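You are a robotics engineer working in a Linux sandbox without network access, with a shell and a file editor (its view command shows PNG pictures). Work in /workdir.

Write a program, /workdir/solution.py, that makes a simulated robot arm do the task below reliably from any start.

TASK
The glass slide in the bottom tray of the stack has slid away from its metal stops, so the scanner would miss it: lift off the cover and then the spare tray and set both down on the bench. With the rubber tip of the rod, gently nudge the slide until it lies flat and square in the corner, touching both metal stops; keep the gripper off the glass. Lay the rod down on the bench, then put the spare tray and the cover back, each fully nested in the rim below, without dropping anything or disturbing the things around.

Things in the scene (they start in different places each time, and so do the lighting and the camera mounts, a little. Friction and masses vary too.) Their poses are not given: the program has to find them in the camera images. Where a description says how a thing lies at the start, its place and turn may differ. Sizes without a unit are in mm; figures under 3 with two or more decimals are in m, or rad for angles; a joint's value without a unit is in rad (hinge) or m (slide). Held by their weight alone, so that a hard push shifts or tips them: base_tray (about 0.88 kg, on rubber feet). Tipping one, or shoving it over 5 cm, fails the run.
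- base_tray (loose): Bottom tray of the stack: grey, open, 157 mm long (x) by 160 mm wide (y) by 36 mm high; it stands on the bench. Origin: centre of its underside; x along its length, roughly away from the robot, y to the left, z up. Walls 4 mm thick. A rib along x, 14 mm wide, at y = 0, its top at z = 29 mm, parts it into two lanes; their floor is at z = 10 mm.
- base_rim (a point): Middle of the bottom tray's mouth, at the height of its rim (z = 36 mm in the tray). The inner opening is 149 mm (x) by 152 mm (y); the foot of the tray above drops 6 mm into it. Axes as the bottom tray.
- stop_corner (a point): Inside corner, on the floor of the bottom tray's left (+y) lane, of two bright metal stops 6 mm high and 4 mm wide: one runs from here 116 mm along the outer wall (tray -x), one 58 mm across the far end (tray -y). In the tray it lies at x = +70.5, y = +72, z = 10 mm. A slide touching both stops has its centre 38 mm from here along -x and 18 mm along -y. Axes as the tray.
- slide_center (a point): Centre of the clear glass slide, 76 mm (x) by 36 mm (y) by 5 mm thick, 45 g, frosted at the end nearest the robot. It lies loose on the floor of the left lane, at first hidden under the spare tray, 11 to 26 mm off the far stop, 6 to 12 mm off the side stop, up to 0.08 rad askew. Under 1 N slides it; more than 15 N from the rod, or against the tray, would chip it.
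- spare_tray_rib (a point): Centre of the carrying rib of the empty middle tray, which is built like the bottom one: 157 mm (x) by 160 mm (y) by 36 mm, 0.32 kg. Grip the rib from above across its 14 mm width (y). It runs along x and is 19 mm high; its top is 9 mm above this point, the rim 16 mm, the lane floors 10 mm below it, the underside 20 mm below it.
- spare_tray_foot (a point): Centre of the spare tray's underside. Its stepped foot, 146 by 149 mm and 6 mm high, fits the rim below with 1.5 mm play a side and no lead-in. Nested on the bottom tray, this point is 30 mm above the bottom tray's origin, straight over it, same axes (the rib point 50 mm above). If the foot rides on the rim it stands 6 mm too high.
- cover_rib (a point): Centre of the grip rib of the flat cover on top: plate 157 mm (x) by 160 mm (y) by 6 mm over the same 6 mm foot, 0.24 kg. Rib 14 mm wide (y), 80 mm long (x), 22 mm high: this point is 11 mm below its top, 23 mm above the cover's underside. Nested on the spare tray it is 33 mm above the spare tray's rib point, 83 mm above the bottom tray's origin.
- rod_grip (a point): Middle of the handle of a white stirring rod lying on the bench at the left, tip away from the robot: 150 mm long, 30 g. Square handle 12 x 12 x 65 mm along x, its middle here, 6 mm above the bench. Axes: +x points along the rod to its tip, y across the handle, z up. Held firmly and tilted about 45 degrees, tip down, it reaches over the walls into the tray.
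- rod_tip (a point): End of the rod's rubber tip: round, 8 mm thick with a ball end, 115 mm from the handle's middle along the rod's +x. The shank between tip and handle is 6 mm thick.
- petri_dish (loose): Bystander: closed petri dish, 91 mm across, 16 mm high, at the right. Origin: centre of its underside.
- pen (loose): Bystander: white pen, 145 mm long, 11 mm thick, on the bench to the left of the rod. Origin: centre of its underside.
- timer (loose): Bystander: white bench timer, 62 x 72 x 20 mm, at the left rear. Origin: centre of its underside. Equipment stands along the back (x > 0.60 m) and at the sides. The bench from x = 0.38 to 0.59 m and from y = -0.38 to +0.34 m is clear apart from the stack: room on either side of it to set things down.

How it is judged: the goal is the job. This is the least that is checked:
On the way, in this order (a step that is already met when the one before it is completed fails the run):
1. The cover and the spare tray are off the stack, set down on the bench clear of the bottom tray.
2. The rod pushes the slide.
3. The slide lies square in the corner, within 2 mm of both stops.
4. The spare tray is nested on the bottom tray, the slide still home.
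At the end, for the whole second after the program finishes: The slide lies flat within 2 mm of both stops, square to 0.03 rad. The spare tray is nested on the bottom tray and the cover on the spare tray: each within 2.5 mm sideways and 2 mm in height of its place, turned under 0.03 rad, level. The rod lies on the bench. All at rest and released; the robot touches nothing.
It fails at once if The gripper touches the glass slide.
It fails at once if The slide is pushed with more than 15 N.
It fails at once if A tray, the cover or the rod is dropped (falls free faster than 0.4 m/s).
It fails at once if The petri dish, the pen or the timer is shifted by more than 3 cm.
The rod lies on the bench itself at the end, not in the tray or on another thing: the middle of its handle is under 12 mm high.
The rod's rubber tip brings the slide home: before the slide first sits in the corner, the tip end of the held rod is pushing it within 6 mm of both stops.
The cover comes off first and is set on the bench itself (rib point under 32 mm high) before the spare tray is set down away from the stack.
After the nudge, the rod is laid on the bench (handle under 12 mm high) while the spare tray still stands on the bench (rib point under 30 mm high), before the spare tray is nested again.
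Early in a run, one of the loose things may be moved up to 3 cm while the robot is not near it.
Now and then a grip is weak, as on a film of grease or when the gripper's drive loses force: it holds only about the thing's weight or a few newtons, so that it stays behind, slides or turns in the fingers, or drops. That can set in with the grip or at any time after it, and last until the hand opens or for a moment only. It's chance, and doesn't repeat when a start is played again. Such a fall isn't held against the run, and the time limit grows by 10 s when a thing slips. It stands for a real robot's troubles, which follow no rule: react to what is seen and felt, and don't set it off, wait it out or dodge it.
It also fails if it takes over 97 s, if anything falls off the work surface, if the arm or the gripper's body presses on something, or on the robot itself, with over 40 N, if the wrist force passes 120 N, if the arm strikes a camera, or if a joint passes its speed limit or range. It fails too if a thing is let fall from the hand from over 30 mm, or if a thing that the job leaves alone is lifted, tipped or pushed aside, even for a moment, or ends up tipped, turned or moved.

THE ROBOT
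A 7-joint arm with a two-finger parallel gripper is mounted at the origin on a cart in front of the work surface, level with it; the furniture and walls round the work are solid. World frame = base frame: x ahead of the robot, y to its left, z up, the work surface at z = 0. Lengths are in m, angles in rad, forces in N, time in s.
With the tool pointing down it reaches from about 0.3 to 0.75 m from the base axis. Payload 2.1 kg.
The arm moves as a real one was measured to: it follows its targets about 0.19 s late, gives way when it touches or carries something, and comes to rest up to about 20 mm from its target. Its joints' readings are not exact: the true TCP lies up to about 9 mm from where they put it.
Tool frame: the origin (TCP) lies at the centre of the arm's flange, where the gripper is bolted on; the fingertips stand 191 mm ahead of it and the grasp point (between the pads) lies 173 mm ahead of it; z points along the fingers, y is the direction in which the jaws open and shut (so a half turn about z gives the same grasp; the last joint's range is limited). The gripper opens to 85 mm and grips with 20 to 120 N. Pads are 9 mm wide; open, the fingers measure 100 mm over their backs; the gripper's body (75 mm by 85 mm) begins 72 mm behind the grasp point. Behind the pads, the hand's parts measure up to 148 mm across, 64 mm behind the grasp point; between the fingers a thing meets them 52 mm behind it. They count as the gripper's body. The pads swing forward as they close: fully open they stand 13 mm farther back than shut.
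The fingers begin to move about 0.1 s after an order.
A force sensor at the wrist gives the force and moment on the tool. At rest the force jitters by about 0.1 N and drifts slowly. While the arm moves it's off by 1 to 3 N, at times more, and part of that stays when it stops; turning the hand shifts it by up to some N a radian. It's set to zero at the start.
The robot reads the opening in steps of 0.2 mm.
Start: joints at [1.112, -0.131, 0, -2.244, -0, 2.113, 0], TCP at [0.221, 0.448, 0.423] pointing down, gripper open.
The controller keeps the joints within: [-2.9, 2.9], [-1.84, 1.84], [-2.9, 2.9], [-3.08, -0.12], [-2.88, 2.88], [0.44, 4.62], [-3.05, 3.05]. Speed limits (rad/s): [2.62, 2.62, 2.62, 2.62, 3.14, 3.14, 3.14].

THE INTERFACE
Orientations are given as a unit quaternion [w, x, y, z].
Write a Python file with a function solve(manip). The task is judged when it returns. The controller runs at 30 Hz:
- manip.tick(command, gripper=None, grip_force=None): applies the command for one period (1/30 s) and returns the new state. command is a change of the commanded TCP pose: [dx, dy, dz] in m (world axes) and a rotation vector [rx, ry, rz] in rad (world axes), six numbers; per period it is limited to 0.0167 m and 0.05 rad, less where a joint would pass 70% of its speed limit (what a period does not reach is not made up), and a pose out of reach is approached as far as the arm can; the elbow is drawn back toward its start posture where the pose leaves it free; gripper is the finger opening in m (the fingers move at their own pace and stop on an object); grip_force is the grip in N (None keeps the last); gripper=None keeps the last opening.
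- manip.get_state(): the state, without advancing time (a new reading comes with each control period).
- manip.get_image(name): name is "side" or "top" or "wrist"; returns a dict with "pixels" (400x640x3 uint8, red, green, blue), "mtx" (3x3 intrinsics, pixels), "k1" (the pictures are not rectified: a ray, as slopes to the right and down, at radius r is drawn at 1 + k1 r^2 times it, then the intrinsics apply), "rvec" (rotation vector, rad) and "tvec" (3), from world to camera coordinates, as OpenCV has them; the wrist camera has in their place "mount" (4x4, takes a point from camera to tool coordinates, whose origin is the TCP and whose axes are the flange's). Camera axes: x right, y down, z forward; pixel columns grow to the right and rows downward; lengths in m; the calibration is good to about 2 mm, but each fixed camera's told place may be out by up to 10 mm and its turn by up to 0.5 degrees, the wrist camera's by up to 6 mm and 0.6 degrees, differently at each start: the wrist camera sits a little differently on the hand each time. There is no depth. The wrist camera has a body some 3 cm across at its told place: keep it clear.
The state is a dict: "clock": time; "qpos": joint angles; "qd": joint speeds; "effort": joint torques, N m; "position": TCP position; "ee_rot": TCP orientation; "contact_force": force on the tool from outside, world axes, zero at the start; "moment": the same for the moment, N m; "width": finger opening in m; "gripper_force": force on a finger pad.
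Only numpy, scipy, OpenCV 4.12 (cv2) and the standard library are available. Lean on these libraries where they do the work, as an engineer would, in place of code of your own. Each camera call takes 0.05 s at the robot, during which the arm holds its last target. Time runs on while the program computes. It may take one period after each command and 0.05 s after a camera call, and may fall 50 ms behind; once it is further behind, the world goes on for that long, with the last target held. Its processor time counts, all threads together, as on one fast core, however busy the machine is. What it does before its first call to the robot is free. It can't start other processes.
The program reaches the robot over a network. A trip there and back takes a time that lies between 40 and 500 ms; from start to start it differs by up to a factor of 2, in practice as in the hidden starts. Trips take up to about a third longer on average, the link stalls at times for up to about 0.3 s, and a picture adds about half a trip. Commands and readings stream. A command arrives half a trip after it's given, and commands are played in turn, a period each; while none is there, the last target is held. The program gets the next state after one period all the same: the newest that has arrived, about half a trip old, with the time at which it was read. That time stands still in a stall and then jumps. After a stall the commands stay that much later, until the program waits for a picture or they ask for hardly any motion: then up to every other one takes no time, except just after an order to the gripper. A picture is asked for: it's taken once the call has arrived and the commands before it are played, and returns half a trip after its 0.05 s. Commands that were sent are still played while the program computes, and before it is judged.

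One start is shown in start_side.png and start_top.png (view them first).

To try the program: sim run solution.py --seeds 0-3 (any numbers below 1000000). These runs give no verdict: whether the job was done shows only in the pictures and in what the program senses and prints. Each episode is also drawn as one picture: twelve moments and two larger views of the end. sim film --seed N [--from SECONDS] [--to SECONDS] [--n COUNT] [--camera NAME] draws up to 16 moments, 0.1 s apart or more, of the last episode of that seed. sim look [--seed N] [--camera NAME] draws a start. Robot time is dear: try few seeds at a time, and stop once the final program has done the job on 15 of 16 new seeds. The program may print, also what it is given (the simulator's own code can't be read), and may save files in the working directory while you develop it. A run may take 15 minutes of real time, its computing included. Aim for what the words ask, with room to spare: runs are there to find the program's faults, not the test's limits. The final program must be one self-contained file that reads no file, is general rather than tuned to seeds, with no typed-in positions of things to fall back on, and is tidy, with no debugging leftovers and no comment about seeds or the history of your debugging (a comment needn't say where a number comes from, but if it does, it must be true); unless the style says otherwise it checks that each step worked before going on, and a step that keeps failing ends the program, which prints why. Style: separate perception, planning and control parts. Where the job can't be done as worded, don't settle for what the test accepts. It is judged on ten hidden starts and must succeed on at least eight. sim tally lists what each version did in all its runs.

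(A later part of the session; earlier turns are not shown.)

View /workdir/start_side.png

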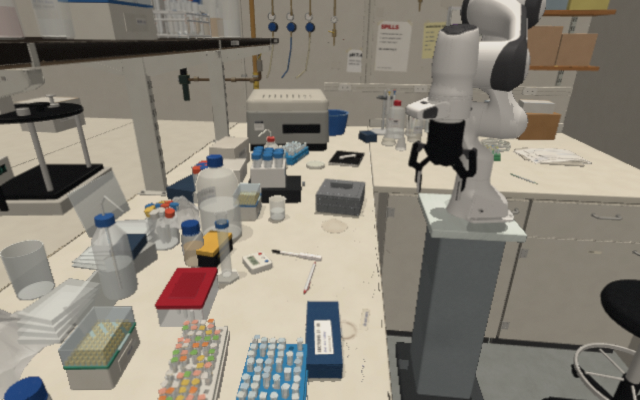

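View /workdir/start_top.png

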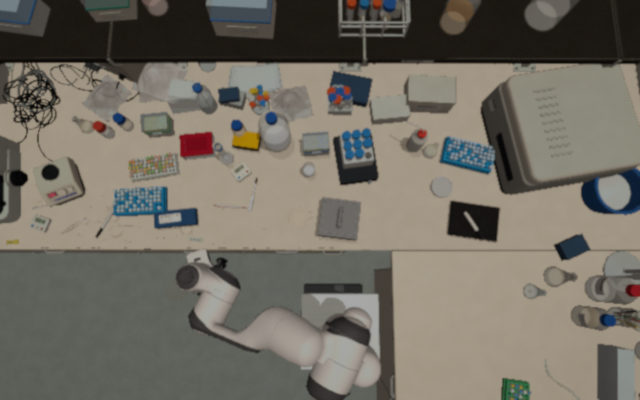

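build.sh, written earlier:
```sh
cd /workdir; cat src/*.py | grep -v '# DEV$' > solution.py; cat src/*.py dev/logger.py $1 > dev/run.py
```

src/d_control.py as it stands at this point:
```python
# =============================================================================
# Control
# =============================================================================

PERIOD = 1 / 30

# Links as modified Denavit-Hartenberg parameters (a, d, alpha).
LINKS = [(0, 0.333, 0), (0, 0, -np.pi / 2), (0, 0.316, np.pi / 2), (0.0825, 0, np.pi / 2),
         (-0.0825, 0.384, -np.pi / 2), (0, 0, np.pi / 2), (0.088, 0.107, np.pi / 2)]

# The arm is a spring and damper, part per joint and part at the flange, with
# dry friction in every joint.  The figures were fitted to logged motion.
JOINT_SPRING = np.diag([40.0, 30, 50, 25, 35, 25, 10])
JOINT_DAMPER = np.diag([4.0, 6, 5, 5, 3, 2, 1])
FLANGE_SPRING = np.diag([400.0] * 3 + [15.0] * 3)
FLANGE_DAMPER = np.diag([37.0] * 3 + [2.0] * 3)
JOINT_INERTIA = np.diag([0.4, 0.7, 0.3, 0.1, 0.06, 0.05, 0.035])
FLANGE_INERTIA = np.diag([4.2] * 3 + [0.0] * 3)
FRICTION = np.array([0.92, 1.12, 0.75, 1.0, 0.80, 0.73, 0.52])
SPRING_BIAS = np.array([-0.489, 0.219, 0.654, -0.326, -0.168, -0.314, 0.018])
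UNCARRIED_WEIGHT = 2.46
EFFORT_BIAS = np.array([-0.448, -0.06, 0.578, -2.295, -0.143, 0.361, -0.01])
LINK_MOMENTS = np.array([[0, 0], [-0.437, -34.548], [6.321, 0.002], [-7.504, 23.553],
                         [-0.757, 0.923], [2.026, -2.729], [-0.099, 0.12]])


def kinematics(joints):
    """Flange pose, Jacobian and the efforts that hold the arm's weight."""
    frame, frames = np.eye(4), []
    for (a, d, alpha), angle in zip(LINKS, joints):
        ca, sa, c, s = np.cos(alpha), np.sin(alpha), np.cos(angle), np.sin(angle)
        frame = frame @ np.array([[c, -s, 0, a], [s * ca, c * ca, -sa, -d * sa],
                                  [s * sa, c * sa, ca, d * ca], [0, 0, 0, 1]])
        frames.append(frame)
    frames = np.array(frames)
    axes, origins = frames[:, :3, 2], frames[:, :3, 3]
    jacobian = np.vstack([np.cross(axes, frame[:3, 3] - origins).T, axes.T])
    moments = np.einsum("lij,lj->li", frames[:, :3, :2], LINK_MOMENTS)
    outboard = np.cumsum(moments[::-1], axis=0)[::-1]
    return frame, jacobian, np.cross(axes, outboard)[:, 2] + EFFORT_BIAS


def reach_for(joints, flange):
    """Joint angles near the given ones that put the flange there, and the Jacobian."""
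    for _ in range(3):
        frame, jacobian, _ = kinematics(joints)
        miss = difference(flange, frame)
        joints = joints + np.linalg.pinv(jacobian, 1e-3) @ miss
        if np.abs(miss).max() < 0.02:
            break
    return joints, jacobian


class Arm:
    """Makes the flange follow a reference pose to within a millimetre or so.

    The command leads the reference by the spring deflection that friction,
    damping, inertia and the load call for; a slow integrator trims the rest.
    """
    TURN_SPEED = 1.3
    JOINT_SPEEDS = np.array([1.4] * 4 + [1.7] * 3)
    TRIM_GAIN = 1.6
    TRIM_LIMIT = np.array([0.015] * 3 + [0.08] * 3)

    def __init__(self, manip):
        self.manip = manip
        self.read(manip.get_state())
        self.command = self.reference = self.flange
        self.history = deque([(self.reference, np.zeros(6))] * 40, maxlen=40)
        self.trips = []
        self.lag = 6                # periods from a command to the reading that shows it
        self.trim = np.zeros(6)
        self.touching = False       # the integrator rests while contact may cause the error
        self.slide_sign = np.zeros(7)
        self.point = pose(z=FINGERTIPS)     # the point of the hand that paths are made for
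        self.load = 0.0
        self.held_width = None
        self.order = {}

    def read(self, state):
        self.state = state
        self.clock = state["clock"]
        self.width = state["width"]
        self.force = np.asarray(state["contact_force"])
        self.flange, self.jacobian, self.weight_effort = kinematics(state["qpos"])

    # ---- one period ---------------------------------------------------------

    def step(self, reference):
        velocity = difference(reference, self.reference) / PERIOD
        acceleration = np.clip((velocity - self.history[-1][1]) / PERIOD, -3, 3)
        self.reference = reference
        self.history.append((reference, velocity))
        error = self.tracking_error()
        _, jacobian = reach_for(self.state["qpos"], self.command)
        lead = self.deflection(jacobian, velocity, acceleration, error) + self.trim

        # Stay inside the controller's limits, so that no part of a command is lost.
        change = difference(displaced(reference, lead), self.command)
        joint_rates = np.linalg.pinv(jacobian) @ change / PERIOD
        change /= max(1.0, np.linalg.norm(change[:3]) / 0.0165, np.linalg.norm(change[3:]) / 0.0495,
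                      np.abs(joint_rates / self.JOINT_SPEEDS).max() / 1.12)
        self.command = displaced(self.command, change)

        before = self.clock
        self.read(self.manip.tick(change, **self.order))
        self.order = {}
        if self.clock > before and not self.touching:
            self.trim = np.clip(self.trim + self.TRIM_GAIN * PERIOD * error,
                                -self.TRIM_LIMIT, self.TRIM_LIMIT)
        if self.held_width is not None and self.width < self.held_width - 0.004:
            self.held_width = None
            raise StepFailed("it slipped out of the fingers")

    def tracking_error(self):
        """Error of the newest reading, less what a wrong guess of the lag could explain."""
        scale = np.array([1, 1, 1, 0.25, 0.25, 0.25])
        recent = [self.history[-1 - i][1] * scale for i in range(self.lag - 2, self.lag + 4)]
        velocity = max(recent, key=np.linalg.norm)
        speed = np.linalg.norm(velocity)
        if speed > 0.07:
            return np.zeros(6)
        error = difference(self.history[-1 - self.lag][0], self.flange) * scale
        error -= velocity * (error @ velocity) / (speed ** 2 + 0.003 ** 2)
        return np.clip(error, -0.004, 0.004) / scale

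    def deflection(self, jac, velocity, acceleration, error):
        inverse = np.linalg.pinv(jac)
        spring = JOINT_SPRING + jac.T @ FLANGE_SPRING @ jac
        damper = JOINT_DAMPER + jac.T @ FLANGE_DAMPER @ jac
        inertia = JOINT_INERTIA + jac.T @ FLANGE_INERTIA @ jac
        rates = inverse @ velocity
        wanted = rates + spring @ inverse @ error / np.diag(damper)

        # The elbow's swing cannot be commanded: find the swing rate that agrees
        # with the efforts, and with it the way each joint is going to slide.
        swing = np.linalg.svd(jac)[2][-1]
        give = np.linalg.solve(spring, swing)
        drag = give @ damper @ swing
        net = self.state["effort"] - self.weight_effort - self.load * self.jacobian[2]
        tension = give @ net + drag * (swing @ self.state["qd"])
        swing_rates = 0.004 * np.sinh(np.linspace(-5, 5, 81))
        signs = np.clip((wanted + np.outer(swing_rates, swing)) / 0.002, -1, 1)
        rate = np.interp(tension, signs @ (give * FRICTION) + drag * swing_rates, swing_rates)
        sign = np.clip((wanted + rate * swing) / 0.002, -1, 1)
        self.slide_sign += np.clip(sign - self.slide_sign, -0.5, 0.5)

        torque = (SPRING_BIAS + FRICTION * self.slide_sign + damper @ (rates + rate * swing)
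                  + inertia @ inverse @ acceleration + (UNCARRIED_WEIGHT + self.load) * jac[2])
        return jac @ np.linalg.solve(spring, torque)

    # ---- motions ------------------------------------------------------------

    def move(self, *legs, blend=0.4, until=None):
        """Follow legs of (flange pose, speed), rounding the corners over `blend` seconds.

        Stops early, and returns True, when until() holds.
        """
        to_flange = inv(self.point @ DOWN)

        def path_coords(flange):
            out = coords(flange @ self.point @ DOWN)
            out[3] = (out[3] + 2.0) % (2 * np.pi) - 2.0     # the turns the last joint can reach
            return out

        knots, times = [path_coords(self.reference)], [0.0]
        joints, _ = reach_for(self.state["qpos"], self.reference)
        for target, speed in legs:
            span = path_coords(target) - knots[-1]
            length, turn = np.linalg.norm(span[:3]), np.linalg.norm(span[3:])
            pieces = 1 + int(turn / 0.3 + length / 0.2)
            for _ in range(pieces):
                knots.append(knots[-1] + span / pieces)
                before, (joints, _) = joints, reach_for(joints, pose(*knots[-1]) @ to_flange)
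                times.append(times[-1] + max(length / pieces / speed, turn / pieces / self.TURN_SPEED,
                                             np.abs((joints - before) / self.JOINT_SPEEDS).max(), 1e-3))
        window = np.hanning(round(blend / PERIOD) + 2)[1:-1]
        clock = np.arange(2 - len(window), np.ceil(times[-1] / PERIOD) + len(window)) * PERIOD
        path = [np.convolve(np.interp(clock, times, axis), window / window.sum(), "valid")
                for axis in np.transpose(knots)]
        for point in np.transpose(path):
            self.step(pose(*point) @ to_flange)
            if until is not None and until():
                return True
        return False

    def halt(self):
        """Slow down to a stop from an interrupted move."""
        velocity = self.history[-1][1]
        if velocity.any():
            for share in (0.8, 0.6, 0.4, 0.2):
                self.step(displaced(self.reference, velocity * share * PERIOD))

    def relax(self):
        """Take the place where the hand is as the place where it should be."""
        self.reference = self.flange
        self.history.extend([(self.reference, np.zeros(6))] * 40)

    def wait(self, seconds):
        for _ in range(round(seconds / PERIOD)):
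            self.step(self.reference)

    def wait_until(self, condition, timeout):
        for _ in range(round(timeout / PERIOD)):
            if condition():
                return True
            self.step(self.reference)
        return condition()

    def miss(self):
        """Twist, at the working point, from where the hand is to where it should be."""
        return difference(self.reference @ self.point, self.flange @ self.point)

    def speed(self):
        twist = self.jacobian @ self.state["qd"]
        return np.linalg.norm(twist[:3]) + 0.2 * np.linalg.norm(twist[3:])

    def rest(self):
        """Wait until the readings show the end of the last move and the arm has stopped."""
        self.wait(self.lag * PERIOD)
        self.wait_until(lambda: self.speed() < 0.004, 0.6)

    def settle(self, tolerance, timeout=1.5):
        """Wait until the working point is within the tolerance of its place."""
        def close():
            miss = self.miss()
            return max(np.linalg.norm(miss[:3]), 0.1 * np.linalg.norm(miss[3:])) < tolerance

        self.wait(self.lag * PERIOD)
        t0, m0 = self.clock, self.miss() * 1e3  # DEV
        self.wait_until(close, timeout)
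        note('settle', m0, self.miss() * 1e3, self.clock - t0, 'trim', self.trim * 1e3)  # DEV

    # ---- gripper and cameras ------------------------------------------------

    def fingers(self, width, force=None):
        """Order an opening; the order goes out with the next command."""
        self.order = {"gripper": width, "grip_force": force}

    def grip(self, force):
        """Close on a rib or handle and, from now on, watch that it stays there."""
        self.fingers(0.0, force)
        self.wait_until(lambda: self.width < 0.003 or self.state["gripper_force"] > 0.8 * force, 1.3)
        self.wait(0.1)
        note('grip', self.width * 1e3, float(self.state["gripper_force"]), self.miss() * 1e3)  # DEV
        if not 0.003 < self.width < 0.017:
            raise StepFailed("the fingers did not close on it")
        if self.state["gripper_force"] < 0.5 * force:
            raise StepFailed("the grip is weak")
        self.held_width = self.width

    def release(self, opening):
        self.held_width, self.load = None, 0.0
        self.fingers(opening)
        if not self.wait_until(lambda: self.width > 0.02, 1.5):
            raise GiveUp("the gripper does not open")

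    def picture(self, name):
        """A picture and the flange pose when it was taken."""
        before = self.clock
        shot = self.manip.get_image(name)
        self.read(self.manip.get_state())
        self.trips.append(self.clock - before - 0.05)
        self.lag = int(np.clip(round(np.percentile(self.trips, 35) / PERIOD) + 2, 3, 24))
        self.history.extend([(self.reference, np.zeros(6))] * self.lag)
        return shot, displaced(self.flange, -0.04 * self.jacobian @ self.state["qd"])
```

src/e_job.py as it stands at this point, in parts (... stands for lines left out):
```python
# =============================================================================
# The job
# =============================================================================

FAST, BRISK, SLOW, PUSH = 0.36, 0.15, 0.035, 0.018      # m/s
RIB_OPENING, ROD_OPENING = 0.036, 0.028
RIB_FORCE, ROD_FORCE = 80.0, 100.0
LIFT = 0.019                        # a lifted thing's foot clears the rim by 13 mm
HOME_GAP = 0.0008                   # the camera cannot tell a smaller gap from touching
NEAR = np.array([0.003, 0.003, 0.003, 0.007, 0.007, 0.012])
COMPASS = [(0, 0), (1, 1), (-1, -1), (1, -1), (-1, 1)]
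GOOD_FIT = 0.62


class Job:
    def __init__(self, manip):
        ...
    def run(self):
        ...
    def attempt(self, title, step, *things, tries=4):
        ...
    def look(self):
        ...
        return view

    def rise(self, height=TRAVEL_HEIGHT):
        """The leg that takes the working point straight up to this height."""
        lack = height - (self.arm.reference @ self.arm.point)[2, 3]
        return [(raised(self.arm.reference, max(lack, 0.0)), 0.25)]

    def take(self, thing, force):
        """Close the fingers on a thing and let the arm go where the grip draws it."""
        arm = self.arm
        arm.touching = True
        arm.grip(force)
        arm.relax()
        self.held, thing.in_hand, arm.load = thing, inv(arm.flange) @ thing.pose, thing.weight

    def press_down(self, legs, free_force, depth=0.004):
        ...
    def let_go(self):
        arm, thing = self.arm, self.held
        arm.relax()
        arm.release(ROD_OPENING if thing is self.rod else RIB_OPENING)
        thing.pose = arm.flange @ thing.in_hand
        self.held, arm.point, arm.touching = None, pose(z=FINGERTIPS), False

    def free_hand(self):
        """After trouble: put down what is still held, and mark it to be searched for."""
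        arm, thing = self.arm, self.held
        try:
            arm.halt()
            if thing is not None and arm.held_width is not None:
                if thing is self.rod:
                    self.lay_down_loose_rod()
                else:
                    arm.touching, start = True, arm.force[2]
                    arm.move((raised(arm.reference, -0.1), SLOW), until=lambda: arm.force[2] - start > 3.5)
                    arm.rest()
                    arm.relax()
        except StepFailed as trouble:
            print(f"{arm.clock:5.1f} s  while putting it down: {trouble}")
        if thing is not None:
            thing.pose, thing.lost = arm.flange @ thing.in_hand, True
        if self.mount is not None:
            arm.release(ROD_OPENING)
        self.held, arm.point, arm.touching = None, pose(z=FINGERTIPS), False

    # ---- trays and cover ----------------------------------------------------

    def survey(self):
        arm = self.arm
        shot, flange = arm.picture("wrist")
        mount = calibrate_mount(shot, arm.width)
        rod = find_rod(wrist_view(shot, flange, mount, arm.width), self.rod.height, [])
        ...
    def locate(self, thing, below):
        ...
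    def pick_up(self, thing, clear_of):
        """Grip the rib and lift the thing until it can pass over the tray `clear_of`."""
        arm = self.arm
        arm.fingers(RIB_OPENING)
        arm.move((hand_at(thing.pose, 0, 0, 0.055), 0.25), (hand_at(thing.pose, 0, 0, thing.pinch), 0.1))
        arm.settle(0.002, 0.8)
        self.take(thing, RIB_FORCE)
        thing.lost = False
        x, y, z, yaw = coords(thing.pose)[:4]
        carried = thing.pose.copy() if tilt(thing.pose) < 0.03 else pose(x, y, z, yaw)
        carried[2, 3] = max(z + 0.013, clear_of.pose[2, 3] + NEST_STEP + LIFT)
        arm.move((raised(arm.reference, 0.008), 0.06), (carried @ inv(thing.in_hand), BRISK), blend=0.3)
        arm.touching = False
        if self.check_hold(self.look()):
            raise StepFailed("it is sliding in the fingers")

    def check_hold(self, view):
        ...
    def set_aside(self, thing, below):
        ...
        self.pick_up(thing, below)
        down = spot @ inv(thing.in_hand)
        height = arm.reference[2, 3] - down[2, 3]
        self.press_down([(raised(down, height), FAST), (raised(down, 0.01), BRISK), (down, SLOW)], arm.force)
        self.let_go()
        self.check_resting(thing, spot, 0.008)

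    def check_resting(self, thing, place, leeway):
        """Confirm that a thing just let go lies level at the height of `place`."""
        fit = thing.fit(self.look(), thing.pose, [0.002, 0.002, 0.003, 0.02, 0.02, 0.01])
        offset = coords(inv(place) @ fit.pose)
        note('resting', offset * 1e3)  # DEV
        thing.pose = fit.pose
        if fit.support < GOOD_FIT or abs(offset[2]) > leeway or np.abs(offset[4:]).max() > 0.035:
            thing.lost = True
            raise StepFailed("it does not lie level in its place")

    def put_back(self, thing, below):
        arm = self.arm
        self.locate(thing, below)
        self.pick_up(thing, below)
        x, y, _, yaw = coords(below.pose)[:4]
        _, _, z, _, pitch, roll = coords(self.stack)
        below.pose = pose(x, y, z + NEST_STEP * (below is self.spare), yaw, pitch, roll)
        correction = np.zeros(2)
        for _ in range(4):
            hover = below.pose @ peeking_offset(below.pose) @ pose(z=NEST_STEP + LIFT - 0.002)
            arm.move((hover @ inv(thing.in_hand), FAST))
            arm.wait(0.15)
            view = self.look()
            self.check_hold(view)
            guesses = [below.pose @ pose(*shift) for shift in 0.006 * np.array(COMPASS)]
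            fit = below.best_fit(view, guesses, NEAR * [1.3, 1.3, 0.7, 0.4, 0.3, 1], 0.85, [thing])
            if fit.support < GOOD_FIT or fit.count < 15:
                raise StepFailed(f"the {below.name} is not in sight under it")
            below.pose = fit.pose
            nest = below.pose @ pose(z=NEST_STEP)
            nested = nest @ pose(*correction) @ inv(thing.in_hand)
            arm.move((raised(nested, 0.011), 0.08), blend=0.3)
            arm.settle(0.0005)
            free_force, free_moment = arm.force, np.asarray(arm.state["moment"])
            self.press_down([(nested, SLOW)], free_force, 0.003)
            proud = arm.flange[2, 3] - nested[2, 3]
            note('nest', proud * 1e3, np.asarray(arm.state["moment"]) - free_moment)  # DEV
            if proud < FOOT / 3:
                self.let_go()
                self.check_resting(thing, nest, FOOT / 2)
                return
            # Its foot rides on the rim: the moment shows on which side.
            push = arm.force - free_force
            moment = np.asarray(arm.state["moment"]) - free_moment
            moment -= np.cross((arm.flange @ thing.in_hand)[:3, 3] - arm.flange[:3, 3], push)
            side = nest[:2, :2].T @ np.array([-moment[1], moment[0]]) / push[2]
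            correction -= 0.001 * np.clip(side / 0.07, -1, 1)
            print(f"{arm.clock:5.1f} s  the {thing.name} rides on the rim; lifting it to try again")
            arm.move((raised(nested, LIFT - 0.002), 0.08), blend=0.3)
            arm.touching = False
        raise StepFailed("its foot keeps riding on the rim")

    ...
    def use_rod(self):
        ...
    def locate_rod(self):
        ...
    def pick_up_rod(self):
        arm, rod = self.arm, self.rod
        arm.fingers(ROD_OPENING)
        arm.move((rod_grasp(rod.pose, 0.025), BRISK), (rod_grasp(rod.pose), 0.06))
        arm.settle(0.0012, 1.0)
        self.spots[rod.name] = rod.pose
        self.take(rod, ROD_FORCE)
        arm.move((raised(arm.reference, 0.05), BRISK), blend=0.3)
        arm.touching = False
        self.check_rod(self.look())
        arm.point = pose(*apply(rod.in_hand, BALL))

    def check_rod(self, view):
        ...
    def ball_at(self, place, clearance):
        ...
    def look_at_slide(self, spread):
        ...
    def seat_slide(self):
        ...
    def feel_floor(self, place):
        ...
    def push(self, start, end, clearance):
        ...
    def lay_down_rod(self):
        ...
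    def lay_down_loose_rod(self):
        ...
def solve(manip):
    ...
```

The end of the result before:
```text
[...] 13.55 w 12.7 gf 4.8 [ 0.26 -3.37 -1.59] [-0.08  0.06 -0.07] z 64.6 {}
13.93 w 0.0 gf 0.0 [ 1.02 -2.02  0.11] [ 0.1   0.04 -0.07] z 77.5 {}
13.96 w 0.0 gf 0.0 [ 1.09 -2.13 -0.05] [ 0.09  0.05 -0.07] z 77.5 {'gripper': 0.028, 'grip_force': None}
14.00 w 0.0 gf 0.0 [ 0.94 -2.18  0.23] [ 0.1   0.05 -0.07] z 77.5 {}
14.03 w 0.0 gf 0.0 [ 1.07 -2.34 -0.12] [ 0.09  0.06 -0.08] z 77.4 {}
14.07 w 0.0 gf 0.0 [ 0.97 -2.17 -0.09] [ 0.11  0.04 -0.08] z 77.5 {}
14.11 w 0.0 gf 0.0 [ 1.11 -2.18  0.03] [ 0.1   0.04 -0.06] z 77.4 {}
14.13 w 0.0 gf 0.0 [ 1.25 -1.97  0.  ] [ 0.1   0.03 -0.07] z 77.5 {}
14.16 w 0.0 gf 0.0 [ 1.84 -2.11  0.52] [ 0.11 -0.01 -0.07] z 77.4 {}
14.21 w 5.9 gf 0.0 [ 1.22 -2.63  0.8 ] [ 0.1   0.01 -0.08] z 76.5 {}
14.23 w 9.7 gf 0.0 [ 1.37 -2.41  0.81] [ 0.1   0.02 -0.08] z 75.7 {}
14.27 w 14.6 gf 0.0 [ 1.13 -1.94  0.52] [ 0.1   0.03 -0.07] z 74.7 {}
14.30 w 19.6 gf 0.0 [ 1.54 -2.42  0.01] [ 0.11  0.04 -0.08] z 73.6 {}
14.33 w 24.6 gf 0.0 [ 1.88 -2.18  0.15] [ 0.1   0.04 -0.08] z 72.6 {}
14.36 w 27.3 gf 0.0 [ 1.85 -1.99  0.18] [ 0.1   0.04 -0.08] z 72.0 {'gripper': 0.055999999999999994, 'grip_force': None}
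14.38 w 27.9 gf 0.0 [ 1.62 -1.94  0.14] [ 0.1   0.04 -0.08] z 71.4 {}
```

```bash
cd /workdir && python3 - <<'E'
import pickle,glob,numpy as np
for f in sorted(glob.glob('data/run_*.pkl')):
    D=pickle.load(open(f,'rb'))
    g=[(t['load'],t['s']['gripper_force']) for t in D['ticks'] if t['load']>0]
    g=np.array(g);print(f[-9:],[ (l,round(g[g[:,0]==l,1].min()),round(g[g[:,0]==l,1].max())) for l in np.unique(g[:,0])])
E
python3 - <<'E'
p='/workdir/src/d_control.py';s=open(p).read()
s=s.replace('''        self.held_width = None
        self.order = {}
''','''        self.held_width = None      # the opening at which the fingers hold something
        self.least_grip = 0.0
        self.order = {}
''',1)
s=s.replace('''        if self.held_width is not None and self.width < self.held_width - 0.004:
            self.held_width = None
            raise StepFailed("it slipped out of the fingers")
''','''        self.watch_grip()

    def watch_grip(self):
        if self.held_width is None:
            return
        if self.width < self.held_width - 0.004:
            self.held_width = None
            raise StepFailed("it slipped out of the fingers")
        if self.state["gripper_force"] < self.least_grip:
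            self.least_grip = 0.0
            raise StepFailed("the grip is weak")
''')
s=s.replace('''        if self.state["gripper_force"] < 0.5 * force:
            raise StepFailed("the grip is weak")
        self.held_width = self.width
''','''        self.held_width, self.least_grip = self.width, 0.5 * force
        self.watch_grip()
''')
open(p,'w').write(s)

p='/workdir/src/e_job.py';s=open(p).read()
old=s[s.index('    def free_hand(self):'):s.index('    # ---- trays and cover')]
s=s.replace(old,'''    def free_hand(self):
        """After trouble: put down what is still held, and mark it to be searched for."""
        arm, thing = self.arm, self.held
        arm.least_grip = 0.0
        if thing is not None and arm.held_width is not None:
            try:
                arm.halt()
                self.lay_down_loose_rod() if thing is self.rod else self.set_down_loose(thing)
            except StepFailed as trouble:
                print(f"{arm.clock:5.1f} s  while putting it down: {trouble}")
        if thing is not None:
            thing.pose, thing.lost = arm.flange @ thing.in_hand, True
            note('lost at', thing.pose)  # DEV
        arm.held_width = None
        arm.halt()
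        if self.mount is not None:
            arm.release(ROD_OPENING)
        self.held, arm.point, arm.touching = None, pose(z=FINGERTIPS), False

''')
s=s.replace('''    def check_resting(self, thing, place, leeway):
        """Confirm that a thing just let go lies level at the height of `place`."""
''','''    def set_down_loose(self, thing):
        """Lower a badly held tray or cover onto the stack if it is over it, else at its spot."""
        arm = self.arm
        here = arm.reference @ thing.in_hand
        if np.linalg.norm(here[:2, 3] - self.base.pose[:2, 3]) > 0.05:
            arm.move((pose(*(self.spots[thing.name] - here)[:2, 3]) @ arm.reference, FAST))
        arm.touching = True
        arm.move((raised(arm.reference, -here[2, 3] - 0.02), 0.06), blend=0.2,
                 until=lambda: arm.miss()[2] < -0.006 - 0.06 * arm.lag * PERIOD)
        arm.relax()

    def check_resting(self, thing, place, leeway):
        """Confirm that a thing just let go lies level at the height of `place`."""
''')
s=s.replace("or np.abs(offset[4:]).max() > 0.035:","or np.abs(offset[4:]).max() > 0.01 + 4 * leeway:")
s=s.replace("self.check_resting(thing, nest, FOOT / 2)","self.check_resting(thing, nest, FOOT / 3)")
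s=s.replace('''LIFT = 0.019                        # a lifted thing's foot clears the rim by 13 mm
''','''LIFT = 0.026                        # the fingers clear the walls of a tray that stays behind
HOVER = 0.017                       # over the nest: the foot clears the rim by 11 mm
''')
s=s.replace("NEST_STEP + LIFT - 0.002","NEST_STEP + HOVER").replace("raised(nested, LIFT - 0.002)","raised(nested, HOVER)")
open(p,'w').write(s)
E
grep -n "LIFT\|HOVER" src/e_job.py
```

```text
9_498.pkl [(np.float64(2.35), 81, 81), (np.float64(3.1), 81, 82)]
_7891.pkl [(np.float64(0.3), 100, 101), (np.float64(2.35), 80, 83), (np.float64(3.1), 81, 84)]
_7287.pkl [(np.float64(0.3), 100, 101), (np.float64(2.35), 72, 81), (np.float64(3.1), 81, 82)]
4_533.pkl [(np.float64(0.3), 101, 102), (np.float64(2.35), 80, 81), (np.float64(3.1), 80, 82)]
_3245.pkl [(np.float64(0.3), 99, 100), (np.float64(2.35), 80, 81), (np.float64(3.1), 81, 82)]
_8537.pkl [(np.float64(0.3), 100, 101), (np.float64(2.35), 80, 82), (np.float64(3.1), 81, 82)]
_5250.pkl [(np.float64(0.3), 99, 100), (np.float64(2.35), 80, 81), (np.float64(3.1), 81, 83)]
_3845.pkl [(np.float64(0.3), 101, 103), (np.float64(2.35), 56, 81), (np.float64(3.1), 81, 82)]
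96_17.pkl [(np.float64(0.3), 100, 101), (np.float64(2.35), 80, 82), (np.float64(3.1), 81, 85)]
_9102.pkl [(np.float64(0.3), 101, 102), (np.float64(2.35), 80, 81), (np.float64(3.1), 0, 82)]
8:LIFT = 0.026                        # the fingers clear the walls of a tray that stays behind
9:HOVER = 0.017                       # over the nest: the foot clears the rim by 11 mm
157:        carried[2, 3] = max(z + 0.013, clear_of.pose[2, 3] + NEST_STEP + LIFT)
228:            hover = below.pose @ peeking_offset(below.pose) @ pose(z=NEST_STEP + HOVER)
257:            arm.move((raised(nested, HOVER), 0.08), blend=0.3)
```

```bash
cd /workdir && python3 - <<'E'
import pickle,glob,numpy as np
np.set_printoptions(precision=2,suppress=True,linewidth=200)
for h in ('3845','7287'):
    D=pickle.load(open(glob.glob('data/run_*%s.pkl'%h)[0],'rb'));T=D['ticks']
    k=[i for i,t in enumerate(T) if t['load']>0 and t['s']['gripper_force']<76]
    print(h,k)
    for t in T[k[0]-5:k[-1]+6][:40]:
        s=t['s'];print('%.2f'%s['clock'],'w %.1f'%(s['width']*1e3),'gf %.1f'%s['gripper_force'],np.array(s['contact_force']),np.array(s['moment']),'z %.1f'%(s['position'][2]*1e3-190.5),t['k'])
E
```

```text
3845 [1489, 1490, 1491, 1492, 1493, 1494, 1495, 1496, 1497, 1498, 1499, 1500, 1501, 1502, 1503, 1504, 1505, 1506, 1507, 1508, 1509, 1510, 1511, 1512, 1513, 1514, 1515, 1516, 1517, 1518, 1519, 1520, 1521, 1522, 1523, 1524, 1525, 1526, 1527, 1528, 1529, 1530, 1531, 1532, 1533, 1534, 1535, 1536, 1537, 1538, 1539, 1540, 1541, 1542, 1543, 1544, 1545, 1546, 1547, 1548, 1549, 1550, 1551, 1552, 1553, 1554, 1555, 1556, 1557, 1558, 1559, 1560, 1561, 1562, 1563, 1564, 1565, 1566, 1567, 1568, 1569, 1570, 1571, 1572, 1573, 1574, 1575, 1576, 1577, 1578, 1579, 1580, 1581, 1582, 1583, 1584, 1585, 1586, 1587, 1588, 1589, 1590, 1591, 1592, 1593, 1594, 1595]
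55.31 w 9.5 gf 80.1 [-0.34  1.8  -2.71] [-0.03  0.01  0.02] z 43.4 {}
55.34 w 9.5 gf 80.1 [ 0.34  2.11 -2.64] [-0.03  0.01  0.  ] z 48.6 {}
55.35 w 9.5 gf 80.1 [-0.3   2.08 -2.84] [-0.02  0.01  0.01] z 49.9 {}
55.41 w 9.5 gf 80.1 [ 0.39  1.44 -1.78] [-0.02  0.    0.01] z 59.7 {}
55.43 w 9.7 gf 78.9 [-0.04  0.87 -1.52] [-0.01 -0.    0.01] z 63.9 {}
55.48 w 10.7 gf 59.0 [ 0.41  1.42 -1.37] [-0.02  0.    0.02] z 70.8 {}
55.50 w 10.7 gf 59.0 [ 1.29  1.44 -1.41] [-0.02  0.01  0.01] z 74.9 {}
55.54 w 10.7 gf 59.0 [ 1.67  1.64 -2.41] [-0.01  0.01  0.01] z 81.6 {}
55.56 w 10.7 gf 58.7 [ 1.03  1.41 -2.57] [-0.01 -0.    0.02] z 84.2 {}
55.61 w 10.7 gf 57.7 [-0.37  1.86 -1.67] [-0.02  0.    0.01] z 91.9 {}
55.64 w 10.7 gf 57.6 [ 0.31  1.93 -1.27] [-0.04  0.01  0.01] z 96.6 {}
55.67 w 10.7 gf 57.6 [ 0.54  2.25 -1.16] [-0.04  0.01  0.01] z 100.7 {}
55.70 w 10.7 gf 57.5 [ 0.46  1.82 -0.49] [-0.02  0.01  0.  ] z 103.4 {}
55.74 w 10.7 gf 57.5 [ 0.07  1.39 -0.76] [-0.04  0.01  0.01] z 106.4 {}
55.98 w 10.7 gf 57.5 [ 0.4   1.45 -1.79] [-0.02 -0.01  0.01] z 108.0 {}
56.01 w 10.7 gf 57.5 [ 0.04  1.46 -2.22] [-0.04  0.03  0.  ] z 108.0 {}
56.03 w 10.7 gf 57.5 [ 0.34  1.39 -2.18] [-0.03  0.03  0.01] z 108.0 {}
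56.07 w 10.7 gf 57.5 [ 0.46  1.53 -1.79] [-0.03 -0.    0.01] z 108.0 {}
56.11 w 10.7 gf 57.5 [ 0.17  1.4  -2.08] [-0.04  0.02  0.01] z 107.9 {}
56.13 w 10.7 gf 57.5 [ 0.37  1.84 -1.96] [-0.01 -0.    0.01] z 108.0 {}
56.17 w 10.7 gf 57.5 [ 0.5   2.18 -1.72] [ 0.05 -0.03  0.01] z 107.8 {}
56.20 w 10.7 gf 57.5 [ 0.11  2.51 -1.57] [ 0.09 -0.02  0.01] z 107.6 {}
56.23 w 10.7 gf 57.6 [ 0.24  2.73 -1.26] [ 0.17 -0.02  0.01] z 106.9 {}
56.27 w 10.7 gf 57.6 [ 1.13  3.86 -1.86] [ 0.25 -0.06  0.01] z 105.9 {}
56.28 w 10.7 gf 57.6 [ 1.16  4.3  -2.42] [ 0.28 -0.08  0.01] z 105.2 {}
56.33 w 10.7 gf 57.5 [ 1.18  4.47 -2.69] [0.34 0.02 0.02] z 103.6 {}
56.37 w 10.7 gf 57.5 [-0.19  5.19 -3.47] [0.37 0.   0.01] z 102.7 {}
56.40 w 10.7 gf 57.5 [-0.19  3.4  -2.35] [ 0.34 -0.03  0.02] z 102.1 {}
56.43 w 10.7 gf 57.5 [-1.17  4.48 -3.04] [ 0.27 -0.03  0.02] z 101.8 {}
56.48 w 10.7 gf 57.5 [-0.05  3.59 -2.35] [ 0.1  -0.04  0.02] z 101.6 {}
56.50 w 10.7 gf 57.5 [ 0.4   2.53 -1.17] [ 0.04 -0.03  0.01] z 101.6 {}
56.54 w 10.7 gf 57.5 [ 0.91  1.58 -0.64] [-0.04 -0.02  0.02] z 101.9 {}
56.57 w 10.7 gf 57.5 [ 1.09  2.22 -1.8 ] [-0.04 -0.02  0.  ] z 102.0 {}
56.59 w 10.7 gf 57.5 [ 1.55  2.44 -1.02] [-0.06 -0.02  0.02] z 102.3 {}
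56.63 w 10.7 gf 57.5 [ 0.45  1.55 -0.47] [-0.05 -0.01  0.01] z 102.6 {}
56.66 w 10.7 gf 57.5 [ 1.67  0.43 -1.37] [-0.06 -0.01  0.02] z 102.8 {}
56.70 w 10.7 gf 57.5 [ 0.51  0.07 -1.73] [-0.08  0.    0.  ] z 103.1 {}
56.74 w 10.7 gf 57.5 [-2.3  -1.86 -2.71] [-0.14  0.01  0.01] z 103.2 {}
56.77 w 10.7 gf 57.5 [-1.05 -0.82 -1.68] [-0.23  0.03  0.02] z 103.3 {}
56.81 w 10.7 gf 57.5 [-0.45 -2.47 -1.7 ] [-0.29  0.04  0.01] z 103.3 {}
7287 [124, 125, 126, 127, 128, 129, 130, 131, 132, 133, 134, 135, 136, 137, 138, 139, 140, 141, 142, 143, 144, 145, 146, 147, 148, 149, 150, 151, 152, 153, 154, 155, 156, 157, 158, 159, 160, 161, 162, 163, 164, 165, 166, 167, 168, 169, 170, 171, 172, 173, 174, 175, 176, 177, 178, 179, 180, 181, 182, 183, 184, 185]
4.58 w 9.8 gf 80.4 [0.17 4.14 3.01] [ 0.21 -0.02 -0.05] z 83.5 {}
4.62 w 9.8 gf 80.4 [0.09 4.15 3.26] [ 0.21  0.01 -0.05] z 83.5 {}
4.65 w 9.8 gf 80.2 [0.62 3.81 0.76] [ 0.03 -0.11 -0.05] z 83.6 {}
4.67 w 9.8 gf 80.0 [ 0.65  3.85 -0.8 ] [ 0.05 -0.15 -0.03] z 83.6 {}
4.72 w 9.8 gf 79.8 [ 0.09  3.53 -2.38] [ 0.03  0.   -0.04] z 83.8 {}
4.75 w 10.1 gf 73.3 [ 0.46  3.57 -2.93] [ 0.11 -0.02 -0.05] z 84.1 {}
4.78 w 10.1 gf 73.3 [ 0.06  3.38 -2.78] [ 0.15 -0.02 -0.04] z 84.9 {}
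4.81 w 10.1 gf 73.3 [ 0.29  3.24 -3.24] [ 0.14 -0.02 -0.04] z 85.8 {}
4.84 w 10.1 gf 72.9 [ 0.61  4.08 -2.89] [ 0.13 -0.02 -0.04] z 87.6 {}
5.28 w 10.1 gf 72.7 [ 0.27  3.92 -2.54] [ 0.14 -0.05 -0.04] z 103.9 {}
5.31 w 10.1 gf 72.7 [ 0.2   3.86 -2.89] [ 0.13 -0.01 -0.04] z 103.9 {}
5.33 w 10.1 gf 72.7 [ 0.52  3.79 -2.55] [ 0.15 -0.03 -0.03] z 103.9 {}
5.36 w 10.1 gf 72.7 [ 0.14  4.21 -2.52] [ 0.14 -0.03 -0.04] z 103.9 {}
5.41 w 10.1 gf 72.7 [ 0.31  3.79 -2.66] [ 0.12 -0.03 -0.04] z 103.9 {}
5.43 w 10.1 gf 72.7 [ 0.07  3.63 -2.62] [ 0.07 -0.03 -0.04] z 103.9 {}
5.47 w 10.1 gf 72.7 [-0.06  2.39 -2.73] [-0.03 -0.02 -0.05] z 103.8 {}
5.50 w 10.1 gf 72.7 [ 0.28  1.65 -2.76] [-0.12 -0.02 -0.04] z 103.6 {}
5.54 w 10.1 gf 72.7 [ 0.06  1.01 -3.53] [-0.18 -0.02 -0.04] z 103.3 {}
5.58 w 10.1 gf 72.7 [ 0.28  1.54 -2.66] [-0.17  0.05 -0.04] z 103.0 {}
5.61 w 10.1 gf 72.7 [ 0.25  0.86 -2.67] [-0.23  0.07 -0.04] z 102.7 {}
5.63 w 10.1 gf 72.7 [ 0.1   1.25 -2.52] [-0.23  0.05 -0.04] z 102.7 {}
5.67 w 10.1 gf 72.7 [ 0.45  0.59 -1.69] [-0.18  0.02 -0.04] z 102.7 {}
5.70 w 10.1 gf 72.7 [ 0.74  0.77 -1.05] [-0.11 -0.   -0.04] z 102.8 {}
5.74 w 10.1 gf 72.7 [ 2.06  1.71 -1.27] [ 0.   -0.05 -0.03] z 103.1 {}
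5.78 w 10.1 gf 72.7 [-0.15  2.2  -0.75] [ 0.1  -0.07 -0.04] z 103.3 {}
5.80 w 10.1 gf 72.7 [ 1.29  3.6  -0.84] [ 0.13 -0.07 -0.03] z 103.5 {}
5.84 w 10.1 gf 72.7 [-0.95  3.65 -2.28] [ 0.15 -0.07 -0.03] z 103.7 {}
5.88 w 10.1 gf 72.7 [-0.43  2.72 -3.12] [ 0.16 -0.06 -0.04] z 103.8 {}
5.90 w 10.1 gf 72.7 [-0.54  2.8  -2.59] [ 0.17 -0.06 -0.04] z 103.8 {}
5.92 w 10.1 gf 72.7 [-0.36  2.47 -3.15] [ 0.16 -0.06 -0.04] z 103.9 {}
5.97 w 10.1 gf 72.7 [ 1.48  2.94 -2.92] [ 0.22 -0.06 -0.04] z 103.9 {}
6.01 w 10.1 gf 72.7 [ 0.4   3.46 -2.09] [ 0.3  -0.09 -0.03] z 103.6 {}
6.03 w 10.1 gf 72.7 [ 0.8   4.33 -2.29] [ 0.39 -0.09 -0.04] z 103.3 {}
6.08 w 10.1 gf 72.7 [ 0.53  6.98 -1.18] [ 0.47 -0.09 -0.04] z 102.1 {}
6.11 w 10.1 gf 72.7 [ 0.68  7.47 -1.51] [ 0.6  -0.23 -0.05] z 100.4 {}
6.14 w 10.1 gf 72.7 [ 0.99  7.42 -2.34] [ 0.59 -0.15 -0.04] z 97.7 {}
6.17 w 10.1 gf 72.7 [ 0.27  7.19 -2.1 ] [ 0.5   0.01 -0.04] z 94.3 {}
6.20 w 10.1 gf 72.7 [ 0.15  7.27 -0.91] [ 0.43  0.03 -0.04] z 91.3 {}
6.24 w 10.1 gf 72.7 [-0.88  5.1  -1.79] [ 0.31  0.03 -0.04] z 85.6 {}
6.27 w 10.1 gf 72.7 [-0.12  3.73 -2.17] [ 0.18 -0.07 -0.04] z 81.9 {}
```

```bash
cd /workdir && tail -22 out/12.txt | cut -c1-170; sed -n 4,34p out/5.txt | cut -c1-170; python3 - <<'E'
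import pickle,glob,numpy as np
for f in sorted(glob.glob('data/run_*.pkl')):
    D=pickle.load(open(f,'rb'));T=D['ticks'];out=[];cur=None
    for t in T:
        if t['load']>0:
            if cur is None: cur=[];out.append(cur)
            cur.append((t['s']['clock'],t['s']['gripper_force']))
        else: cur=None
    print(f[-9:],['%.0f:%.1f-%.1f'%(c[0][0],max(x[1] for x in c),min(x[1] for x in c)) for c in out])
E
```

```text
    50.7 #17 press [-0.38 -0.13 -2.92 -0.64  2.84 -0.65] [-0.26 -0.43  1.44]
    50.7 #17 nest -0.083 [-0.03  0.15 -0.01]
    51.5 #18 spare tray [432.4   0.8  35.7  54.5 -12.5 -11.7] 0.97 184
    51.5 #18 resting [ 0.13  0.08 -0.01  0.94 -1.55  1.05]
     51.5 s  done: nest the spare tray
    53.0 #19 cover [490.6 196.6   5.7  51.2 -14.8  -4.5] 0.938 62
    54.3 #19 settle [ 0.26  0.83 -0.35 -1.12  3.48 -0.81] [ 0.26  0.83 -0.35 -1.12  3.48 -0.81] 0.0 trim [ 0.26 -0.16  0.63  0.69  0.8  -0.64]
    54.8 #19 grip 9.513 80.767 [-0.61 -0.84 -1.87  0.31  1.72 -0.31]
    55.9 #20 cover [491.3 197.4  89.1  49.6 -21.9  -4.1] 0.921 39
    55.9 #20 in hand [   -1.8     0.3   209.5     1.5     1.1 -3140.7] change [-1.15  0.47 -0.12 -1.24 -2.77  0.48]
    57.3 #21 cover [453.7   1.3  83.9  54.9 -12.7 -11.7] 0.921 39
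    57.3 #21 in hand [   -1.5     0.3   209.3     2.2     0.3 -3140.7] change [ 0.3  -0.01  0.17 -0.64  0.79 -0.01]
    57.3 #21 spare tray [432.9  -0.6  36.   53.3 -11.2 -13. ] 0.965 44
    58.4 #21 settle [ 0.85 -0.38  1.02 -0.82  0.3  -0.05] [ 0.16 -0.45  0.1   0.07 -0.21 -0.68] 0.292 trim [ 0.42  0.03 -0.89 -0.43  4.3  -1.87]
    59.4 #21 press [-0.4  -0.06 -2.42  0.08  1.39  1.8 ] [-0.28  0.02  1.62]
    59.4 #21 nest -0.58 [ 0.04  0.04 -0.  ]
    60.0 #22 cover [431.6  -0.1  65.8  53.  -13.  -11.1] 0.907 39
    60.0 #22 resting [-0.9   0.15 -0.12 -0.34 -1.88  1.94]
     60.0 s  done: nest the cover
    LOG /workdir/data/run_221689_3845.pkl
seed 12 drawn, picture: /workdir/pics/film_10_12.png
1 run
    0.5 #1 top 0.766 [486.4  12.2  72.   80.    0.    0. ] [487.  365.5   5.3 243.9  -0.5   0.4] 0.749
      0.5 s  done: find the stack
    2.8 #2 cover [500.9   5.4  66.   86.2   0.6  -3. ] 0.821 52
    2.8 #2 tray [500.2   5.   40.8  87.3  -6.6  -2.3] 0.463 185
    4.1 #2 settle [ 0.23  0.34  1.08  1.22  3.54 -1.96] [ 0.23  0.34  1.08  1.22  3.54 -1.96] 0.0 trim [-0.05 -0.37 -0.14 -0.32  0.3   1.77]
    4.7 #2 grip 9.815 79.823 [-0.2  -0.53 -0.33 -1.54  0.1  -3.25]
    5.5 #3 cover [501.    5.2  87.2  88.4  -6.8  -3.7] 0.764 36
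    5.5 #3 cover [501.1   5.2  87.3  88.6  -9.7  -4.1] 0.761 36
    5.5 #3 cover [501.    5.2  87.2  88.3  -6.4  -4. ] 0.774 36
    5.5 #3 cover [513.7   6.4  87.5  91.6 -14.3  -3.5] 0.877 36
    5.5 #3 in hand [  11.2    0.4  207.4    0.6   11.  3140.1] change [ 11.18   0.21   0.38   2.62 -11.24   0.05]
      5.5 s  trouble while trying to set the cover aside: it is sliding in the fingers
    8.1 #4 cover [505.8 -19.    2.9  84.1  -8.2 -30.6] 0.613 62
    8.1 #4 tray [506.  -19.5 -22.2  83.6  -6.9 -30.6] 0.287 196
    8.1 #4 cover [499.9   1.9  67.   83.4  -2.4 -23. ] 0.836 62
    8.1 #4 tray [500.2   1.1  41.1  82.7  -2.3 -23.6] 0.53 196
    9.7 #4 settle [-0.07  0.47  1.67  2.3   5.09 -0.48] [-0.07  0.47  1.67  2.3   5.09 -0.48] 0.0 trim [-0.06 -0.16 -0.91 -0.27 -0.24  0.33]
    10.3 #4 grip 9.815 79.86 [-0.18 -2.64  0.22 -2.85  1.33  0.85]
    11.2 #5 cover [502.3   5.4  85.2  86.4 -10.  -20.1] 0.83 36
    11.2 #5 in hand [   0.6   -0.4  208.4   -3.3    1.9 3141.1] change [ 0.99  3.   -1.02  2.38 -3.42  2.25]
    13.2 #5 press [-1.5  -0.22 -3.45 -0.13  5.65 -0.24] [-0.51 -0.4   3.37]
    13.8 #6 cover [485.6 199.6   5.8  86.2 -12.5  -0.1] 0.758 37
    13.8 #6 resting [  0.52  -0.47  -0.26   0.04 -12.48  -0.07]
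     13.8 s  done: set the cover aside
    15.6 #7 spare tray [500.    2.1  36.7  85.6  -7.2  -6.2] 0.949 193
    17.0 #7 settle [ 0.73 -0.41  1.84  1.63  2.33  0.24] [ 0.72 -0.39  1.8   1.64  2.38  0.19] 0.067 trim [ 0.23  0.22 -1.05 -0.2   1.17  0.05]
    17.6 #7 grip 9.362 81.72 [-0.4  -2.93 -0.07 -1.97  0.55 -2.11]
    18.4 #8 spare tray [500.6   5.5  54.3  89.6 -11.3  -8.2] 0.979 115
    18.4 #8 in hand [  -0.8    0.1  205.2   -0.8    2.9 3138.2] change [-0.26  2.87 -0.65  2.93 -3.67 -1.5 ]
    20.4 #8 press [-3.02  0.29 -3.    1.72  3.57 -2.28] [-0.57  0.71  5.93]
    21.0 #9 spare tray [ 488.2 -200.3    5.9   91.1  -10.4  -13. ] 0.96 126
9_498.pkl ['7:81.5-80.5', '23:82.2-80.9']
_7891.pkl ['4:80.4-79.7', '11:82.4-81.4', '19:100.5-100.3', '40:101.2-100.0', '58:84.1-80.9', '65:81.5-80.9', '73:80.9-79.9', '79:82.6-79.7']
_7287.pkl ['4:80.4-72.5', '11:81.9-81.0', '20:100.9-100.1', '42:81.1-80.5', '51:81.4-80.3']
4_533.pkl ['5:80.5-79.7', '12:81.9-81.2', '22:101.9-101.3', '47:82.2-80.3', '56:80.6-80.0']
_3245.pkl ['4:80.7-79.9', '12:82.4-81.8', '21:100.2-99.3', '45:81.4-81.1', '54:80.9-79.9']
_8537.pkl ['5:80.6-79.6', '10:80.2-79.7', '18:82.1-81.4', '27:101.2-100.5', '53:82.4-81.4', '62:82.2-81.5', '70:82.2-80.6']
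_5250.pkl ['5:80.3-79.8', '11:82.5-81.7', '20:100.2-99.5', '43:82.5-80.8', '52:81.3-80.8']
_3845.pkl ['5:80.6-80.1', '12:82.5-81.3', '22:102.7-100.8', '46:81.8-81.1', '55:80.9-56.5']
96_17.pkl ['5:81.9-79.9', '12:84.7-81.3', '23:101.0-100.5', '49:82.0-80.9', '58:82.3-80.6']
_9102.pkl ['5:80.8-80.0', '13:82.5-0.0', '18:81.0-80.5', '28:102.4-100.9', '54:82.3-80.9', '63:80.7-80.0']
```

```bash
cd /workdir && python3 - <<'E'
p='/workdir/src/d_control.py';s=open(p).read()
s=s.replace('''    def grip(self, force):
        """Close on a rib or handle and, from now on, watch that it stays there."""''','''    def grip(self, force, least):
        """Close on a rib or handle; from now on, watch that it stays there and the force holds."""''')
s=s.replace("self.width, 0.5 * force","self.width, least")
open(p,'w').write(s)
p='/workdir/src/e_job.py';s=open(p).read()
s=s.replace("RIB_FORCE, ROD_FORCE = 80.0, 100.0","RIB_FORCES, ROD_FORCES = (80.0, 40.0), (100.0, 80.0)     # ordered, and least accepted")
s=s.replace("def take(self, thing, force):","def take(self, thing, forces):").replace("arm.grip(force)","arm.grip(*forces)").replace("RIB_FORCE)","RIB_FORCES)").replace("ROD_FORCE)","ROD_FORCES)")
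open(p,'w').write(s)
E
cat > dev/fault.py <<'E'

# ---- fault injection: FAULTS = [(step, thing, condition, hidden, opening, seconds)] ----
_J=[];_ji=Job.__init__
def _j(s,m): _ji(s,m);_J.append(s);s.stepname=''
Job.__init__=_j
_at=Job.attempt
def _a(s,title,step,*t,**k): s.stepname=step.__name__;return _at(s,title,step,*t,**k)
Job.attempt=_a
_tick=_Log.tick;_F={'n':0}
def off(j): return np.linalg.norm((j.arm.reference@j.held.in_hand)[:2,3]-j.base.pose[:2,3])
def _t(s,c,**k):
    j=_J[0]
    if FAULTS and _F['n']==0 and j.held is not None and j.arm.held_width and j.stepname==FAULTS[0][0] and j.held.name==FAULTS[0][1] and FAULTS[0][2](j):
        f=FAULTS.pop(0);_F.update(n=round(f[5]*30),hide=f[3],st=dict(j.arm.state),m=round(f[5]*30)+6);k=dict(gripper=f[4]);note('INJECT',f[0],f[1],float(off(j)))
    elif _F['n']>0:
        _F['n']-=1
        if k.get('gripper'): _F['n']=0;_F['m']=0
        elif _F['n']==0: k=dict(gripper=0.0)
        else: k={}
    st=_tick(s,c,**k)
    if _F.get('m',0)>0:
        _F['m']-=1
        if _F['hide']: st=dict(st,gripper_force=_F['st']['gripper_force'])
    return st
_Log.tick=_t
E
cat > dev/inj.sh <<'E'
# inj.sh seed 'FAULTS list' ...
cd /workdir; sh dev/build.sh; seeds=""
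while [ $# -gt 0 ]; do (cat dev/run.py dev/fault.py; echo "FAULTS=$2") > dev/f_$1.py; sim run dev/f_$1.py --seeds $1 > out/$1.txt 2>&1 & seeds="$seeds $1"; shift; shift; done; wait
for s in $seeds; do grep -E "^seed.*(ran|ended|stop)|peaks|trouble|Stopped|rides|while putting|Error|error|LOG|fail|INJECT|done|lost at" out/$s.txt | cut -c1-170; done
E
sh dev/inj.sh 20 "[('set_aside','cover',lambda j:off(j)>.12,True,.016,.2),('set_aside','spare tray',lambda j:off(j)>.12,True,.016,.2),('use_rod','rod',lambda j:off(j)<.25,True,.014,.2)]" 21 "[('use_rod','rod',lambda j:j.slide is not None and j.arm.touching,True,.014,.3)]"
```

```text
seed 20: ran (45.53 s, 1.57 s of it while the program computed)
  peaks (forces smoothed over 0.04 s; joint_speed as a share of its limit): {'wrist_N': 13.18, 'joint_speed': 0.58}
      0.3 s  done: find the stack
    5.7 #3 INJECT set_aside cover 0.125
      6.1 s  trouble while trying to set the cover aside: the grip is weak
      6.2 s  while putting it down: it slipped out of the fingers
    6.2 #3 lost at [485.7 205.9  86.   33.6  -1.   -2.3]
     10.6 s  trouble while trying to set the cover aside: the grip is weak
    11.7 #4 lost at [490.4 205.7  -0.9 -50.3 -58.5  44.7]
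     18.6 s  done: set the cover aside
    23.4 #9 INJECT set_aside spare tray 0.123
     23.8 s  trouble while trying to set the spare tray aside: the grip is weak
     24.0 s  while putting it down: it slipped out of the fingers
    24.0 #9 lost at [ 488.3 -192.1   49.8   28.8   10.8    3.8]
     31.9 s  done: set the spare tray aside
    40.0 #15 INJECT use_rod rod 0.249
     40.4 s  trouble while trying to nudge the slide home and lay the rod down: the grip is weak
     40.5 s  while putting it down: it slipped out of the fingers
    40.5 #15 lost at [  419.5   160.7   157.  -1269.2   901.1    16.2]
     42.5 s  trouble while trying to nudge the slide home and lay the rod down: the rod is not in sight
     43.3 s  trouble while trying to nudge the slide home and lay the rod down: the rod is not in sight
     44.0 s  trouble while trying to nudge the slide home and lay the rod down: the rod is not in sight
    Stopped: could not nudge the slide home and lay the rod down in 4 tries: the rod is not in sight
    LOG /workdir/data/run_222121_5811.pkl
seed 21: ran (31.66 s, 0.61 s of it while the program computed)
  peaks (forces smoothed over 0.04 s; joint_speed as a share of its limit): {'wrist_N': 6.83, 'joint_speed': 0.6}
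      0.3 s  done: find the stack
      7.7 s  done: set the cover aside
     14.8 s  done: set the spare tray aside
    26.1 #11 INJECT use_rod rod 0.072
     26.6 s  trouble while trying to nudge the slide home and lay the rod down: the grip is weak
     26.7 s  while putting it down: it slipped out of the fingers
    26.7 #11 lost at [  494.6   105.5   123.9 -1662.6  1086.9    40.4]
     28.8 s  trouble while trying to nudge the slide home and lay the rod down: the rod is not in sight
     29.5 s  trouble while trying to nudge the slide home and lay the rod down: the rod is not in sight
     30.2 s  trouble while trying to nudge the slide home and lay the rod down: the rod is not in sight
    Stopped: could not nudge the slide home and lay the rod down in 4 tries: the rod is not in sight
    LOG /workdir/data/run_222089_8159.pkl
```

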